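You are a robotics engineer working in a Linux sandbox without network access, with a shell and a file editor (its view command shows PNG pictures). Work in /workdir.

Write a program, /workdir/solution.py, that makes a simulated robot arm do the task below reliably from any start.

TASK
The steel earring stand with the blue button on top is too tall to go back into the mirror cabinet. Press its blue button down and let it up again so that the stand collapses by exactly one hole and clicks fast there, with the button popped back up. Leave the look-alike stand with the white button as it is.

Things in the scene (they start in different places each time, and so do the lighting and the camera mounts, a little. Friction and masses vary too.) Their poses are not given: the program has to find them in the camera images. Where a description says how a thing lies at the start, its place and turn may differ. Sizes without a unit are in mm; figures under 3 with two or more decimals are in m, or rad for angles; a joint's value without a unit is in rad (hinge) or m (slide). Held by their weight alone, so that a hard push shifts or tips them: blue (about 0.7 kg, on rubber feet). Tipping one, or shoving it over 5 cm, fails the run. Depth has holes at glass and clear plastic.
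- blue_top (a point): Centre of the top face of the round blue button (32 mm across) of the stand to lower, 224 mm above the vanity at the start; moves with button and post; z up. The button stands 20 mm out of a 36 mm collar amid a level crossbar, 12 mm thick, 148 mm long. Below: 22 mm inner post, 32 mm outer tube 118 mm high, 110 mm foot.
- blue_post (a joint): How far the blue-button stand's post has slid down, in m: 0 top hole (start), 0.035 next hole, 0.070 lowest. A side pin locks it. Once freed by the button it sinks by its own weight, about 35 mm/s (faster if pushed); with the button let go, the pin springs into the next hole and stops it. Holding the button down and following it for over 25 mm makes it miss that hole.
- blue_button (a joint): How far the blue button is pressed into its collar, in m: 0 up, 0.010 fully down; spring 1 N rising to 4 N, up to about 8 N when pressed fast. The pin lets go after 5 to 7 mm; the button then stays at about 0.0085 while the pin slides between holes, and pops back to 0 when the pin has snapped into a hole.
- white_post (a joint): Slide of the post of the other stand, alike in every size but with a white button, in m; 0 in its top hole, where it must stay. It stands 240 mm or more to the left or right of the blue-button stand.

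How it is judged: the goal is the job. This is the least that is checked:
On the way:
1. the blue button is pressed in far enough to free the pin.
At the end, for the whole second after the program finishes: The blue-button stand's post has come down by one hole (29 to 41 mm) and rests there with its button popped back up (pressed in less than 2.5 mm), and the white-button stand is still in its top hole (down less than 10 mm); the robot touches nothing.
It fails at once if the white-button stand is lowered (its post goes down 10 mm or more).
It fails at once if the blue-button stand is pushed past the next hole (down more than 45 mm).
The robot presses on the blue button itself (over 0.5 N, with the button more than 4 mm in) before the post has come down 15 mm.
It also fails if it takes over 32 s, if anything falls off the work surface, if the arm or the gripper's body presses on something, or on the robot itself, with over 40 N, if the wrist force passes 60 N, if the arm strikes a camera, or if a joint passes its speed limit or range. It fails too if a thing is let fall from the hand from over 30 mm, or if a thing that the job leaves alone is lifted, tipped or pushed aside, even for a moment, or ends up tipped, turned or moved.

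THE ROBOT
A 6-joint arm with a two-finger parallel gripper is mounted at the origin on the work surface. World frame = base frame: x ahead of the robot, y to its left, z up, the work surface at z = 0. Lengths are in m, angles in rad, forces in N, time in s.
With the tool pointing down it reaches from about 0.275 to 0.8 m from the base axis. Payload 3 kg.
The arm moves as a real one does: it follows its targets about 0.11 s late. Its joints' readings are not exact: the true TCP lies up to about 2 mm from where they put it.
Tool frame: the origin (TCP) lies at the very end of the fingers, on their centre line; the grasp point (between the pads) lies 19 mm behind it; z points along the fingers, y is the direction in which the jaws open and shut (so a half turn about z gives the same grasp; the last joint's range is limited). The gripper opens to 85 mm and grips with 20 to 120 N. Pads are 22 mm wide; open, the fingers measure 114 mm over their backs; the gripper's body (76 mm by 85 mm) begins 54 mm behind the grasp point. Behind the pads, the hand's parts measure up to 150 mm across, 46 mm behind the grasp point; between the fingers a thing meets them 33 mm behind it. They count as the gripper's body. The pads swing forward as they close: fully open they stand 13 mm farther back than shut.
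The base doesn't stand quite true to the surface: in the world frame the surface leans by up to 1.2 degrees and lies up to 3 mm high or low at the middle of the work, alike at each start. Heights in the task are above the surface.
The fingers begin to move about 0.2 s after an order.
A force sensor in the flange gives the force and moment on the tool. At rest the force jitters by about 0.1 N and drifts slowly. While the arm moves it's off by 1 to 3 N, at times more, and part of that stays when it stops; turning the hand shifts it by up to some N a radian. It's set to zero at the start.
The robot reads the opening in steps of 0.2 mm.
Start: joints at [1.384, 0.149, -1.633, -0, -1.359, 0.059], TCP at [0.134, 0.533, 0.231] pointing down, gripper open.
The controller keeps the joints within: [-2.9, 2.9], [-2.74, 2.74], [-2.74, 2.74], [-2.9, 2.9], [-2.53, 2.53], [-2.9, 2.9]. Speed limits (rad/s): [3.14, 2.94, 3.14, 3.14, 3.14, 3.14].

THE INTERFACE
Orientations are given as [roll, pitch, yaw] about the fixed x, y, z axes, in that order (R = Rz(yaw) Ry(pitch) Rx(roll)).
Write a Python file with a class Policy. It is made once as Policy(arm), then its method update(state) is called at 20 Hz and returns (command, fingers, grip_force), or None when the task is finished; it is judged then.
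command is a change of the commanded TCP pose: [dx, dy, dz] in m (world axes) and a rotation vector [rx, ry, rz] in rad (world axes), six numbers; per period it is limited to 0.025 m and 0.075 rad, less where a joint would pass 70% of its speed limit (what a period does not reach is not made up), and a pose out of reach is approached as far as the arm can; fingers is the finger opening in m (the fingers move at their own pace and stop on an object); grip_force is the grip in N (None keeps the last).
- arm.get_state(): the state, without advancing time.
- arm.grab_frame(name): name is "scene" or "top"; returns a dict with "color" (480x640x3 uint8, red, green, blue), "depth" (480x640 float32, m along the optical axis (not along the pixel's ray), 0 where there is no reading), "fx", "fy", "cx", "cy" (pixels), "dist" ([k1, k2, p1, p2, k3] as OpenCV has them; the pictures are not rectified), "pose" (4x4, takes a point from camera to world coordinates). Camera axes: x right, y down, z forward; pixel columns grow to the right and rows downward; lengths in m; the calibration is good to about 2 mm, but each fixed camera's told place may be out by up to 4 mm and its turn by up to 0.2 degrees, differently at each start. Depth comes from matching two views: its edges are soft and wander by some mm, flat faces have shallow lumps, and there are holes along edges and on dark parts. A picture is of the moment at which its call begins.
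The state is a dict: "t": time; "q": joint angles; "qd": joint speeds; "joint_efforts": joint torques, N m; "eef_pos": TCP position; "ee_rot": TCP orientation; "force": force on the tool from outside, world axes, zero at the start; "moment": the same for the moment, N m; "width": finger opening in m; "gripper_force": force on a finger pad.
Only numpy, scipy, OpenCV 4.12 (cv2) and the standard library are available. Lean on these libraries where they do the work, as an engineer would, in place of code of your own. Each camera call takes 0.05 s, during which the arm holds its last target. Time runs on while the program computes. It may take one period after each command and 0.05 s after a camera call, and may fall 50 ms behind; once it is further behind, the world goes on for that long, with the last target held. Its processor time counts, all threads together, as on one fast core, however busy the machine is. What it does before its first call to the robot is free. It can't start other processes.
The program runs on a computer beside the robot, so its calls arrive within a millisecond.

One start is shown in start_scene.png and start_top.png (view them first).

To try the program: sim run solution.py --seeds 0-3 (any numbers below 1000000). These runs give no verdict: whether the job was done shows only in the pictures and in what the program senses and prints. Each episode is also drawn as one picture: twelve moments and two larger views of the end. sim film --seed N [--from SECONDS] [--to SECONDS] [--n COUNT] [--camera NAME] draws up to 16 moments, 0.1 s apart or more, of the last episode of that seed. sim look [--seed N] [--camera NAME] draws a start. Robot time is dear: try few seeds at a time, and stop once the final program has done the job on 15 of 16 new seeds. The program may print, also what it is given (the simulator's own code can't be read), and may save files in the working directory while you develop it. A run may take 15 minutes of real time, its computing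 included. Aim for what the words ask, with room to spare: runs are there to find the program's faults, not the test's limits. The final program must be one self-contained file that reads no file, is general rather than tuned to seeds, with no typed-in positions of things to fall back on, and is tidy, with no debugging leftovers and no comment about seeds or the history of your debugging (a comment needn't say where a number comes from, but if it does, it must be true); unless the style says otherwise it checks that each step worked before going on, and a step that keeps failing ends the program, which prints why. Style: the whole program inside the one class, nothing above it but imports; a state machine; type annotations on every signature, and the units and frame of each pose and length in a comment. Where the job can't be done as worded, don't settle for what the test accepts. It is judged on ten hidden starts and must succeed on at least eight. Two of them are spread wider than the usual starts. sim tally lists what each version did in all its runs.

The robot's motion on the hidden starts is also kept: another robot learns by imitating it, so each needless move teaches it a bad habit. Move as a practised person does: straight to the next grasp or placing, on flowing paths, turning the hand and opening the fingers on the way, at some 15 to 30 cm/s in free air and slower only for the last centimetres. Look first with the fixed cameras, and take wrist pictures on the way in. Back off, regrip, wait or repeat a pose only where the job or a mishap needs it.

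View /workdir/start_scene.png

View /workdir/start_top.png

```bash
cd /workdir; ls -la; sim --help; sim run --help; sim look --help; sim film --help
```

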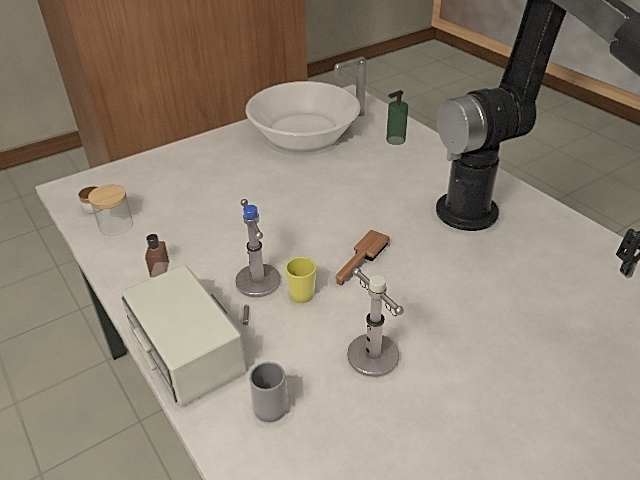

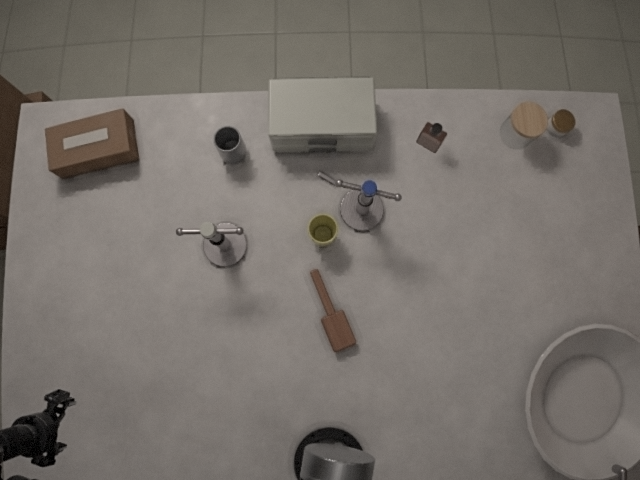

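```text
total 756
drwxr-xr-x  3 agent agent   4096 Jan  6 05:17 .
drwxr-xr-x 23 root  root    4096 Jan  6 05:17 ..
drwxr-xr-x  2 agent agent   4096 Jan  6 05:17 pics
-rw-r--r--  1 agent agent 413066 Jan  1  1970 start_scene.png
-rw-r--r--  1 agent agent 346004 Jan  1  1970 start_top.png
usage: sim [-h] {run,look,film,tally} ...

positional arguments:
  {run,look,film,tally}

options:
  -h, --help            show this help message and exit
usage: sim run [-h] [--seeds SEEDS] [--film] program

positional arguments:
  program

options:
  -h, --help     show this help message and exit
  --seeds SEEDS
  --film
usage: sim look [-h] [--seed SEED] [--camera CAMERA]

options:
  -h, --help       show this help message and exit
  --seed SEED
  --camera CAMERA
usage: sim film [-h] [--seed SEED] [--from START] [--to STOP] [--n N]
                [--camera CAMERA]

options:
  -h, --help       show this help message and exit
  --seed SEED
  --from START
  --to STOP
  --n N
  --camera CAMERA
```

```bash
cd /workdir; mkdir -p data; cat > cap.py <<'E'
import numpy as np, pickle, time, os
class Policy:
    def __init__(s, arm): s.arm=arm
    def update(s, st):
        d={n:[s.arm.grab_frame(n) for _ in range(2)] for n in ("top","scene")}
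        d['st']=st
        pickle.dump(d,open('data/f%d.pkl'%len(os.listdir('data')),'wb'))
        print(st)
        return None
E
sim run cap.py --seeds 0-5; ls data pics
```

```text
seed 0: ran (1.5 s)
  peaks (forces smoothed over 0.04 s; joint_speed as a share of its limit): {'wrist_N': 0.03, 'joint_speed': 0.0}
  printed:
    {'t': 0.0, 'q': array([ 1.38389032e+00,  1.49604196e-01, -1.63354104e+00,  7.90550463e-05,
           -1.35950113e+00,  5.88947744e-02]), 'qd': array([ 0.0009438 , -0.0004773 , -0.00176807, -0.00110956, -0.00154393,
           -0.00057481]), 'joint_efforts': array([ 1.90902071e-01, -2.52376480e+01,  2.01726440e+01, -6.87698017e-01,
            4.58655151e-03,  3.18439822e-03]), 'eef_pos': array([0.13375033, 0.53323492, 0.23075258]), 'ee_rot': array([-3.14157753e+00,  1.05643734e-03,  1.32497893e+00]), 'force': array([0., 0., 0.]), 'moment': array([-5.39419678e-05, -7.58980720e-04,  4.59115331e-04]), 'gripper_force': 0.0, 'width': 0.08537399999999999}
seed 1: ran (1.5 s)
  peaks (forces smoothed over 0.04 s; joint_speed as a share of its limit): {'wrist_N': 0.03, 'joint_speed': 0.0}
  printed:
    {'t': 0.0, 'q': array([ 1.38389279e+00,  1.49606458e-01, -1.63354448e+00,  7.65982797e-05,
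           -1.35950043e+00,  5.89013028e-02]), 'qd': array([-0.00054208,  0.00057014, -0.00145116, -0.00030472,  0.0025908 ,
            0.00130003]), 'joint_efforts': array([ 1.92635704e-01, -2.52481313e+01,  2.01766007e+01, -6.86510774e-01,
            1.34207614e-02,  7.43132588e-03]), 'eef_pos': array([0.13374952, 0.53323379, 0.23074976]), 'ee_rot': array([-3.14158023e+00,  1.06129410e-03,  1.32497539e+00]), 'force': array([0., 0., 0.]), 'moment': array([0.00879702, 0.00586434, 0.00331481]), 'gripper_force': 0.0, 'width': 0.08537399999999999}
seed 2: ran (1.5 s)
  peaks (forces smoothed over 0.04 s; joint_speed as a share of its limit): {'wrist_N': 0.03, 'joint_speed': 0.0}
  printed:
    {'t': 0.0, 'q': array([ 1.38389611e+00,  1.49606542e-01, -1.63354290e+00,  7.88248852e-05,
           -1.35950312e+00,  5.89032829e-02]), 'qd': array([-0.00081003, -0.0007714 ,  0.00175009,  0.00055996,  0.00154966,
           -0.00215476]), 'joint_efforts': array([ 1.90930790e-01, -2.52551782e+01,  2.01723316e+01, -6.87857389e-01,
            5.31195865e-03, -5.77210211e-03]), 'eef_pos': array([0.13374703, 0.53323416, 0.23075039]), 'ee_rot': array([-3.14157813e+00,  1.06260259e-03,  1.32497626e+00]), 'force': array([0., 0., 0.]), 'moment': array([-0.00013504,  0.00127801,  0.00096374]), 'gripper_force': 0.0, 'width': 0.08537399999999999}
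seed 3: ran (1.5 s)
  peaks (forces smoothed over 0.04 s; joint_speed as a share of its limit): {'wrist_N': 0.03, 'joint_speed': 0.0}
  printed:
    {'t': 0.0, 'q': array([ 1.38389372e+00,  1.49606098e-01, -1.63354536e+00,  7.85443981e-05,
           -1.35949711e+00,  5.89000023e-02]), 'qd': array([-0.00116389,  0.00126495,  0.00061885,  0.00098769, -0.00017678,
           -0.00165017]), 'joint_efforts': array([ 1.84239671e-01, -2.52670179e+01,  2.01705305e+01, -6.78888362e-01,
            9.08447132e-03, -1.15985750e-03]), 'eef_pos': array([0.13374856, 0.5332347 , 0.23074943]), 'ee_rot': array([-3.14157816e+00,  1.05860724e-03,  1.32497721e+00]), 'force': array([0., 0., 0.]), 'moment': array([-0.0069254 ,  0.00108471,  0.00527941]), 'gripper_force': 0.0, 'width': 0.08537399999999999}
seed 4: ran (1.5 s)
  peaks (forces smoothed over 0.04 s; joint_speed as a share of its limit): {'wrist_N': 0.03, 'joint_speed': 0.0}
  printed:
    {'t': 0.0, 'q': array([ 1.38389337e+00,  1.49606562e-01, -1.63354359e+00,  8.05234465e-05,
           -1.35949992e+00,  5.88998340e-02]), 'qd': array([-3.65517306e-04,  7.00182496e-04, -2.27471491e-04, -1.17440449e-03,
           -7.44036825e-04, -6.36917920e-05]), 'joint_efforts': array([ 1.89536581e-01, -2.52613811e+01,  2.01704947e+01, -6.84687079e-01,
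           -1.83761129e-03, -4.38816516e-03]), 'eef_pos': array([0.1337481 , 0.53323459, 0.23074995]), 'ee_rot': array([-3.14157632e+00,  1.06022088e-03,  1.32497661e+00]), 'force': array([0., 0., 0.]), 'moment': array([ 0.00122851, -0.00229773,  0.01075224]), 'gripper_force': 0.0, 'width': 0.08537399999999999}
seed 5: ran (1.5 s)
  peaks (forces smoothed over 0.04 s; joint_speed as a share of its limit): {'wrist_N': 0.03, 'joint_speed': 0.0}
  printed:
    {'t': 0.0, 'q': array([ 1.38389390e+00,  1.49603945e-01, -1.63354424e+00,  7.47805237e-05,
           -1.35949945e+00,  5.88967328e-02]), 'qd': array([ 0.00045319,  0.00245906, -0.00066385, -0.00213308,  0.00090993,
           -0.00060859]), 'joint_efforts': array([ 1.90327351e-01, -2.52760333e+01,  2.01624873e+01, -6.81002351e-01,
           -3.98329054e-03,  3.70852984e-03]), 'eef_pos': array([0.13374959, 0.5332344 , 0.23075135]), 'ee_rot': array([-3.14158178e+00,  1.05745036e-03,  1.32498145e+00]), 'force': array([0., 0., 0.]), 'moment': array([-0.01034785, -0.00363945, -0.00088282]), 'gripper_force': 0.0, 'width': 0.08537399999999999}
6 run
data:
f0.pkl
f1.pkl
f2.pkl
f3.pkl
f4.pkl
f5.pkl

pics:
```

```bash
cd /workdir; cat > v.py <<'E'
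import pickle,numpy as np,cv2
np.set_printoptions(precision=4,suppress=True)
rows=[];zs=[]
for i in range(6):
    d=pickle.load(open(f'data/f{i}.pkl','rb'))
    rows.append(np.hstack([d['top'][0]['color'],d['scene'][0]['color']]))
    z=[]
    for n in('top','scene'):
        f=d[n][0]
        if i<2: print(n,{k:v for k,v in f.items() if k not in('color','depth')})
        h=cv2.cvtColor(f['color'],cv2.COLOR_RGB2HSV)
        m=((h[...,0]>100)&(h[...,0]<130)&(h[...,1]>110)&(h[...,2]>50)).astype(np.uint8)
        k,l,s,c=cv2.connectedComponentsWithStats(m)
        j=1+np.argmax(s[1:,4]);print(i,n,s[1:].tolist(),np.median(h[l==j],0), (f['depth'][l==j]>0).mean())
        u,v=c[j].astype(int)
        z.append(cv2.resize(f['color'][v-25:v+25,u-25:u+25],(300,300),interpolation=cv2.INTER_NEAREST))
        D=f['depth'][v-25:v+25,u-25:u+25];d0=np.median(f['depth'][l==j])
        g=cv2.applyColorMap(np.clip((D-d0+.03)/.09*255,0,255).astype(np.uint8),cv2.COLORMAP_JET);g[D==0]=0
        z.append(cv2.resize(g,(300,300),interpolation=cv2.INTER_NEAREST))
    zs.append(np.hstack(z))
cv2.imwrite('a.png',cv2.resize(np.hstack([np.vstack(rows[:3]),np.vstack(rows[3:])]),None,fx=.75,fy=.75)[...,::-1])
cv2.imwrite('b.png',np.vstack(zs)[...,::-1])
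E
python3 v.py
```

View /workdir/a.png

View /workdir/b.png

```text
top {'fx': 527.8105859264585, 'fy': 527.8105859264585, 'cx': 324.63873139995127, 'cy': 234.61160067899456, 'dist': array([-0.1601,  0.    ,  0.    ,  0.    ,  0.    ]), 'pose': array([[-0.0199, -0.9815,  0.1904,  0.292 ],
       [-0.9998,  0.0195, -0.0043,  0.004 ],
       [ 0.0005, -0.1904, -0.9817,  1.2903],
       [ 0.    ,  0.    ,  0.    ,  1.    ]])}
0 top [[392, 160, 9, 9, 65]] [112. 118. 124.] 1.0
scene {'fx': 596.2868620430237, 'fy': 596.2868620430237, 'cx': 319.43250144929453, 'cy': 236.54650812102625, 'dist': array([0.0411, 0.    , 0.    , 0.    , 0.    ]), 'pose': array([[-0.8392,  0.3506, -0.4158,  1.0556],
       [ 0.5439,  0.5373, -0.6446,  0.8687],
       [-0.0026, -0.767 , -0.6416,  0.9842],
       [ 0.    ,  0.    ,  0.    ,  1.    ]])}
0 scene [[213, 185, 12, 13, 108]] [112. 127. 132.] 0.7870370370370371
top {'fx': 527.8105859264585, 'fy': 527.8105859264585, 'cx': 324.63873139995127, 'cy': 234.61160067899456, 'dist': array([-0.1601,  0.    ,  0.    ,  0.    ,  0.    ]), 'pose': array([[ 0.0231, -0.9875,  0.156 ,  0.3149],
       [-0.9997, -0.0222,  0.0075,  0.005 ],
       [-0.0039, -0.1561, -0.9877,  1.2949],
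       [ 0.    ,  0.    ,  0.    ,  1.    ]])}
1 top [[459, 192, 8, 7, 48]] [113.  114.5 102. ] 0.9791666666666666
scene {'fx': 596.2868620430237, 'fy': 596.2868620430237, 'cx': 319.43250144929453, 'cy': 236.54650812102625, 'dist': array([0.0411, 0.    , 0.    , 0.    , 0.    ]), 'pose': array([[-0.8424,  0.3546, -0.4057,  1.072 ],
       [ 0.5386,  0.5344, -0.6513,  0.8795],
       [-0.0142, -0.7672, -0.6412,  1.0096],
       [ 0.    ,  0.    ,  0.    ,  1.    ]])}
1 scene [[236, 157, 10, 11, 83]] [112. 125. 120.] 0.9518072289156626
2 top [[222, 192, 7, 6, 23]] [114. 113.  99.] 1.0
2 scene [[347, 270, 10, 13, 98]] [113. 117. 151.] 0.9183673469387755
3 top [[257, 197, 9, 10, 68]] [113. 118. 125.] 1.0
3 scene [[321, 243, 7, 5, 19]] [113. 112. 160.] 1.0
4 top [[235, 158, 7, 7, 19], [236, 164, 1, 1, 1]] [112. 112. 111.] 1.0
Traceback (most recent call last):
  File "/workdir/v.py", line 14, in <module>
    j=1+np.argmax(s[1:,4]);print(i,n,s[1:].tolist(),np.median(h[l==j],0), (f['depth'][l==j]>0).mean())
        ~~~~~~~~~^^^^^^^^^
ValueError: attempt to get argmax of an empty sequence
```

```text
The path /workdir/a.png does not exist. Please provide a valid path.
```

```text
The path /workdir/b.png does not exist. Please provide a valid path.
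```

```bash
cd /workdir; sed -i 's/h\[...,1\]>110/h[...,1]>65/; s/if i<2: print/if 0: print/' v.py; python3 v.py
```

View /workdir/a.png

View /workdir/b.png

```text
0 top [[390, 157, 14, 15, 153]] [113. 107. 120.] 0.954248366013072
0 scene [[213, 185, 13, 15, 168]] [112.  117.  123.5] 0.7440476190476191
1 top [[456, 189, 14, 14, 142]] [113.  103.5  97.5] 0.9084507042253521
1 scene [[235, 157, 12, 13, 125]] [112. 119. 114.] 0.872
2 top [[219, 188, 14, 14, 151]] [115. 100.  92.] 0.9668874172185431
2 scene [[345, 268, 15, 18, 198]] [114. 110. 138.] 0.7626262626262627
3 top [[255, 195, 14, 14, 151]] [113. 107. 120.] 0.9602649006622517
3 scene [[316, 240, 15, 16, 163]] [113.  94. 145.] 0.9079754601226994
4 top [[231, 155, 13, 14, 139]] [113.  99. 107.] 0.9280575539568345
4 scene [[291, 282, 12, 11, 90], [295, 292, 1, 1, 1]] [114.   83.  154.5] 1.0
5 top [[439, 257, 17, 15, 171]] [114. 114.  88.] 0.9181286549707602
5 scene [[294, 143, 12, 14, 128]] [113.  109.5 124. ] 0.796875
```

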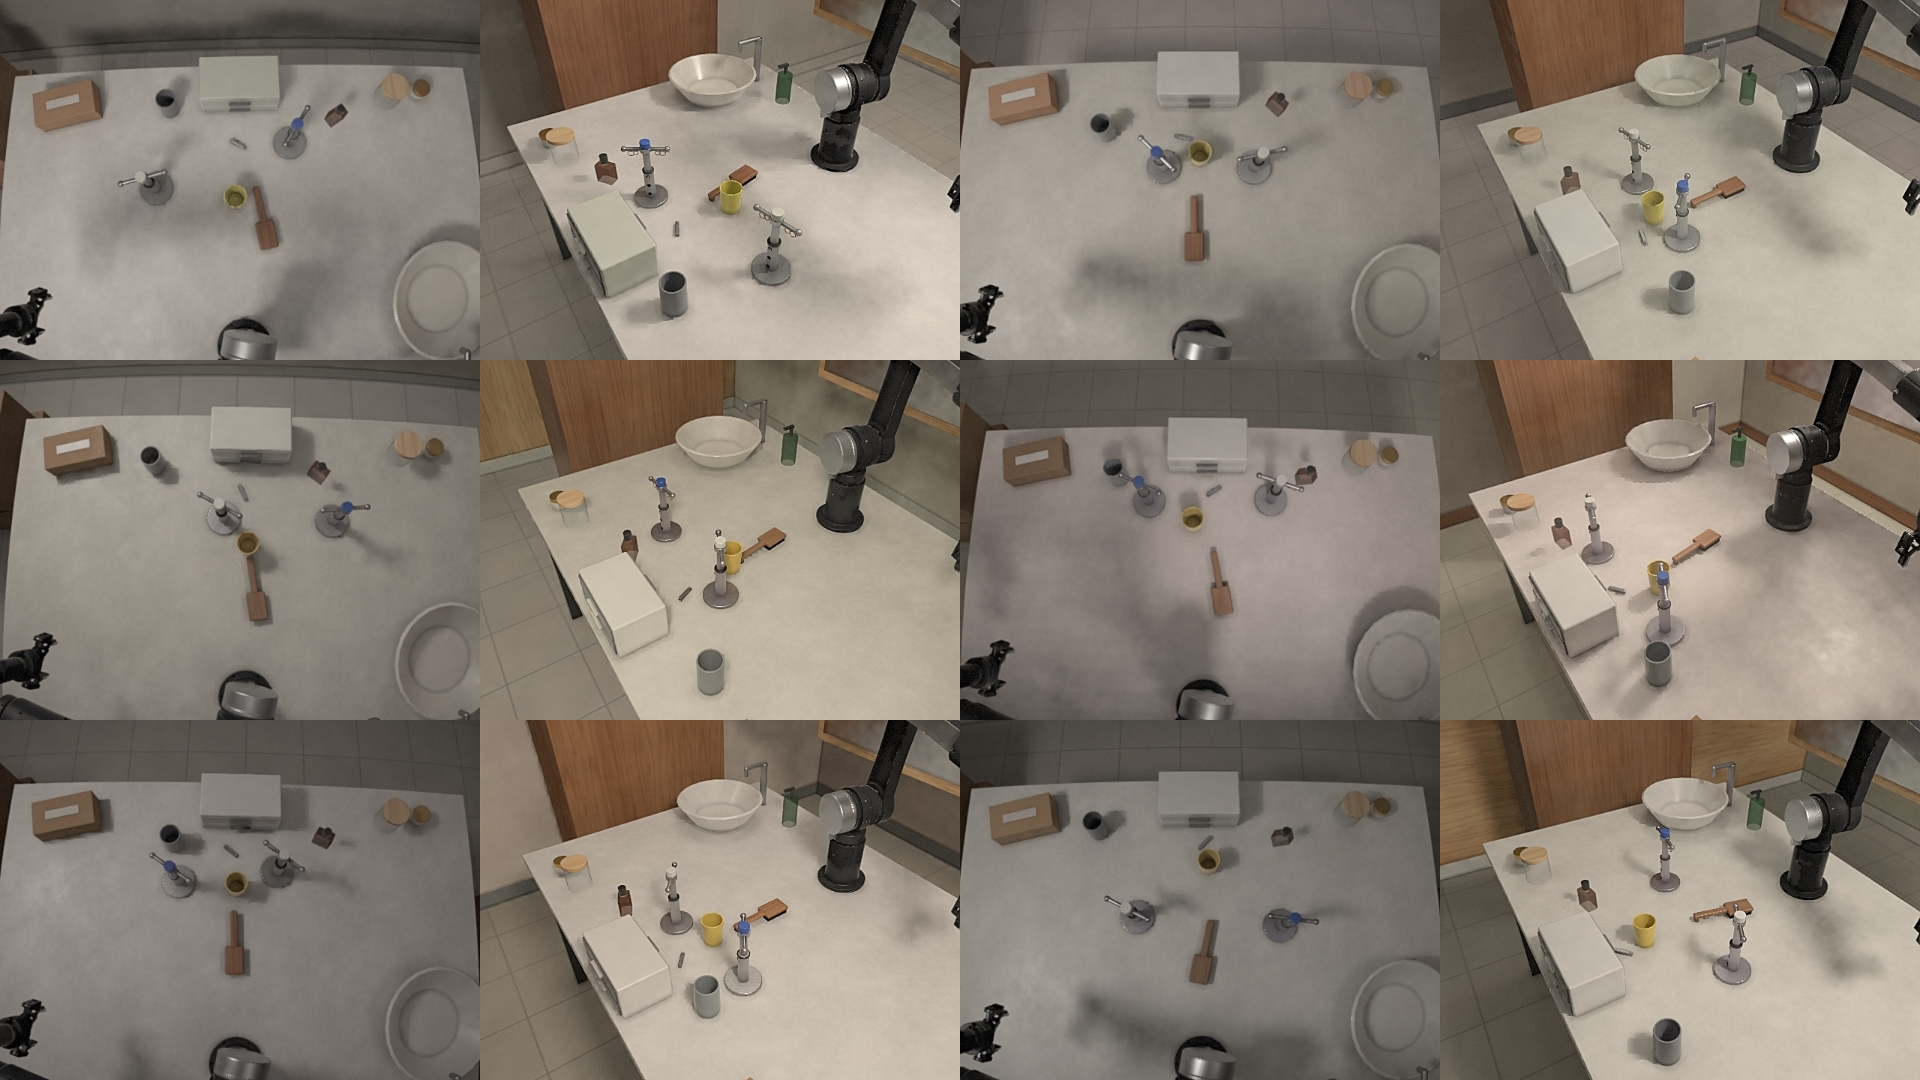

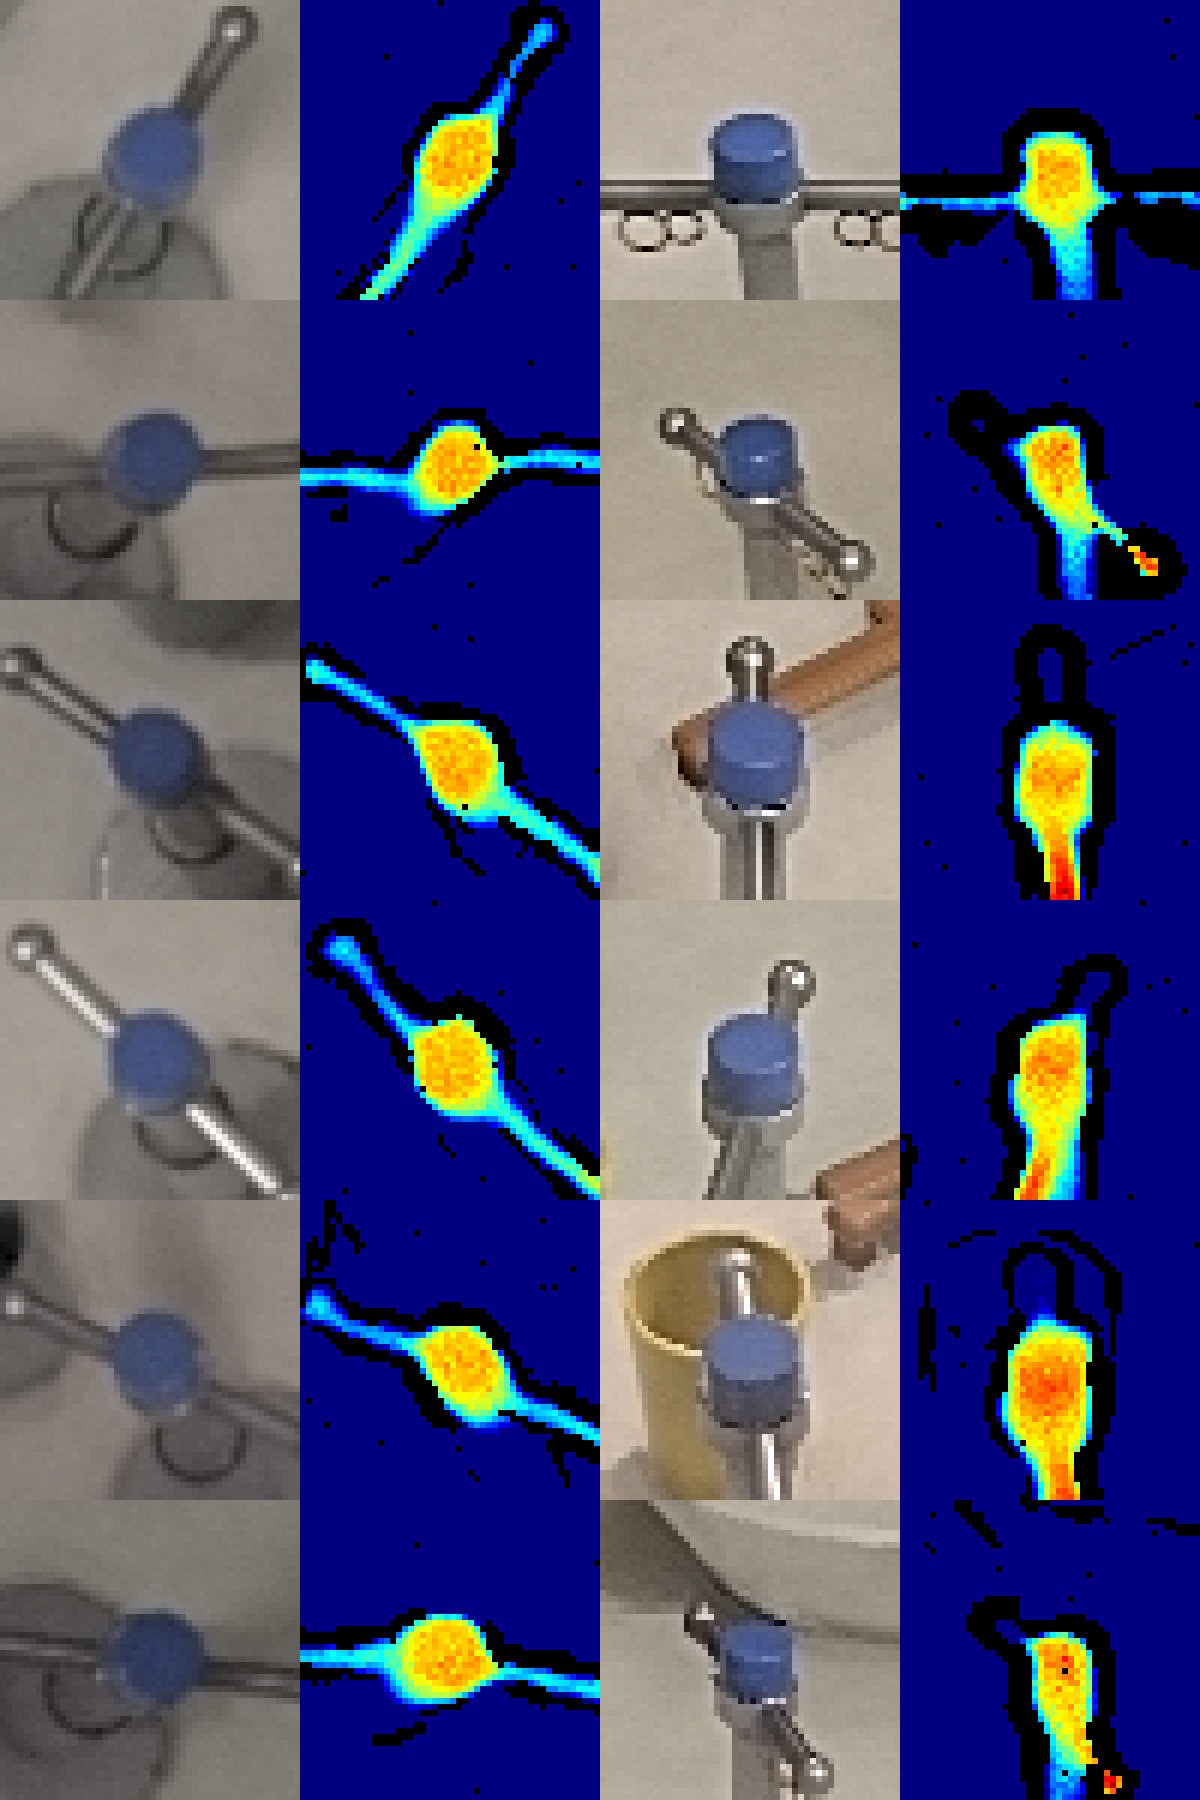

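```bash
cd /workdir; cat > p.py <<'E'
import pickle,numpy as np,cv2
np.set_printoptions(precision=1,suppress=True,linewidth=160)
def rays(f,uv):
    K=np.array([[f['fx'],0,f['cx']],[0,f['fy'],f['cy']],[0,0,1]])
    xy=cv2.undistortPoints(uv.astype(float).reshape(-1,1,2),K,f['dist']).reshape(-1,2)
    return np.c_[xy,np.ones(len(xy))]@f['pose'][:3,:3].T
for i in range(6):
    d=pickle.load(open(f'data/f{i}.pkl','rb'));R=[]
    for n in('top','scene'):
      for f in d[n]:
        c=f['color'].astype(float); b=(c[...,2]-c[...,0])/(c.sum(2)+30)
        k,l,s,ce=cv2.connectedComponentsWithStats((b>0.05).astype(np.uint8))
        j=1+np.argmax(s[1:,4]);v,u=np.nonzero(l==j);o=f['pose'][:3,3]
        r=rays(f,np.c_[u,v]);D=f['depth'][v,u];P=o+r[D>0]*D[D>0,None]
        rc=r.mean(0)
        vv,uu=np.mgrid[0:480:4,0:640:4].reshape(2,-1);Q=o+rays(f,np.c_[uu,vv])*f['depth'][vv,uu][:,None]
        m=np.median(P,0);Q=Q[(np.hypot(*(Q[:,:2]-m[:2]).T)<.2)&(abs(Q[:,2])<.02)]
        A=np.c_[Q[:,:2]-m[:2],np.ones(len(Q))];w=np.ones(len(Q),bool)
        for _ in range(4):
            p=np.linalg.lstsq(A[w],Q[w,2],rcond=None)[0];w=abs(A@p-Q[:,2])<.004
        print(i,n,k-1,len(u),'b %.2f'%np.median(b[v,u]),'med',m*1e3,'z80 %.1f'%(np.percentile(P[:,2],80)*1e3),'plane',p*1e3,'ray@plane',(o+rc*(p[2]+.214-o[2])/rc[2])*1e3)
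      R.append((o,rc/np.linalg.norm(rc)))
    M=[np.eye(3)-np.outer(r,r) for o,r in R];x=np.linalg.solve(sum(M),sum(m@o for m,(o,r) in zip(M,R)))
    print('   tri',x*1e3,np.linalg.norm(M[0]@(x-R[0][0]))*1e3)
E
python3 p.py
```

```text
0 top 1 197 b 0.15 med [ 651.8 -159.2  210.4] z80 214.1 plane [ 10.2   2.4 -10.3] ray@plane [ 654.4 -159.5  203.7]
0 top 1 196 b 0.15 med [ 652.  -158.7  209.6] z80 214.1 plane [  8.2   5.8 -10.3] ray@plane [ 654.3 -159.5  203.7]
0 scene 1 192 b 0.18 med [ 657.4 -154.2  207.2] z80 213.2 plane [ 7.7  2.8 -5.8] ray@plane [ 655.5 -162.3  208.2]
0 scene 1 190 b 0.18 med [ 657.5 -156.3  207.8] z80 215.1 plane [12.9  4.4 -5. ] ray@plane [ 655.9 -161.3  209. ]
   tri [ 654.5 -160.   208.5] 1.999203210806693
1 top 1 179 b 0.14 med [ 572.5 -276.   219.9] z80 223.8 plane [ 5.  -5.6 -0. ] ray@plane [ 575.3 -277.2  214. ]
1 top 1 179 b 0.14 med [ 572.9 -275.9  218.1] z80 223.9 plane [ 4.6 -7.8 -0.1] ray@plane [ 575.1 -277.3  213.9]
1 scene 1 144 b 0.18 med [ 580.3 -268.6  212.1] z80 219.7 plane [ 6.9  0.3 -0.9] ray@plane [ 577.3 -273.1  213.1]
1 scene 1 143 b 0.18 med [ 579.9 -265.8  213.3] z80 217.9 plane [ 8.6 -3.4 -1.2] ray@plane [ 577.  -273.6  212.8]
   tri [ 575.6 -278.   210.1] 0.5005093423900592
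2 top 1 177 b 0.14 med [586.5 200.6 218.1] z80 221.4 plane [11.1 -3.1 -2.2] ray@plane [587.6 201.8 211.8]
2 top 1 178 b 0.14 med [585.6 199.5 219.1] z80 222.1 plane [10.1 -5.8 -2.2] ray@plane [587.7 201.8 211.8]
2 scene 1 227 b 0.17 med [584.6 210.9 206.9] z80 211.4 plane [ 7.5  0.  -6.1] ray@plane [581.6 205.9 207.9]
2 scene 1 229 b 0.17 med [585.9 209.8 209.4] z80 214.4 plane [ 2.4 -6.1 -5.4] ray@plane [582.1 206.8 208.6]
   tri [585.3 204.6 209.4] 3.873012235494386
3 top 1 191 b 0.16 med [569.1 116.5 220.3] z80 223.5 plane [11.7 -2.6 -0.2] ray@plane [571.2 116.9 213.8]
3 top 1 191 b 0.16 med [569.5 116.5 220.5] z80 222.9 plane [ 9.1 -4.9 -0.1] ray@plane [571.2 116.9 213.9]
3 scene 1 201 b 0.14 med [564.7 121.7 216.5] z80 224.1 plane [4.1 0.8 0.1] ray@plane [561.4 116.  214.1]
3 scene 1 203 b 0.14 med [564.6 121.7 216.7] z80 222.3 plane [ 2.1 -2.  -0.1] ray@plane [561.4 115.7 213.9]
   tri [567.1 118.4 219.3] 3.4396844465143506
4 top 1 183 b 0.13 med [659.  192.5 219.1] z80 222.6 plane [ 9.6 -6.4 -1.6] ray@plane [662.4 194.9 212.4]
4 top 1 183 b 0.13 med [660.2 193.7 218.2] z80 221.6 plane [11.9 -1.8 -1.3] ray@plane [662.3 194.9 212.7]
4 scene 1 151 b 0.10 med [666.  201.8 222.3] z80 224.4 plane [ 7.1 -4.6  1.8] ray@plane [662.7 195.6 215.8]
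4 scene 1 149 b 0.10 med [664.8 201.6 221.4] z80 224.0 plane [ 6.  -1.2  1.6] ray@plane [662.6 195.5 215.6]
   tri [661.8 194.5 214.3] 0.10772404829279383
5 top 1 207 b 0.16 med [ 428.1 -256.5  218.4] z80 222.4 plane [ 5.7 -5.6 -1.1] ray@plane [ 429.5 -259.   212.9]
5 top 1 213 b 0.16 med [ 428.2 -255.9  217.5] z80 221.2 plane [ 7.1 -6.3 -0.9] ray@plane [ 429.5 -258.7  213.1]
5 scene 1 150 b 0.16 med [ 434.  -256.5  211. ] z80 218.8 plane [  8.1 -11.8  -0.9] ray@plane [ 432.  -263.7  213.1]
5 scene 1 152 b 0.16 med [ 432.7 -260.3  207.7] z80 217.2 plane [  4.3 -16.7  -0.5] ray@plane [ 432.4 -263.1  213.5]
   tri [ 431.3 -260.1  214. ] 2.47278524974755
```

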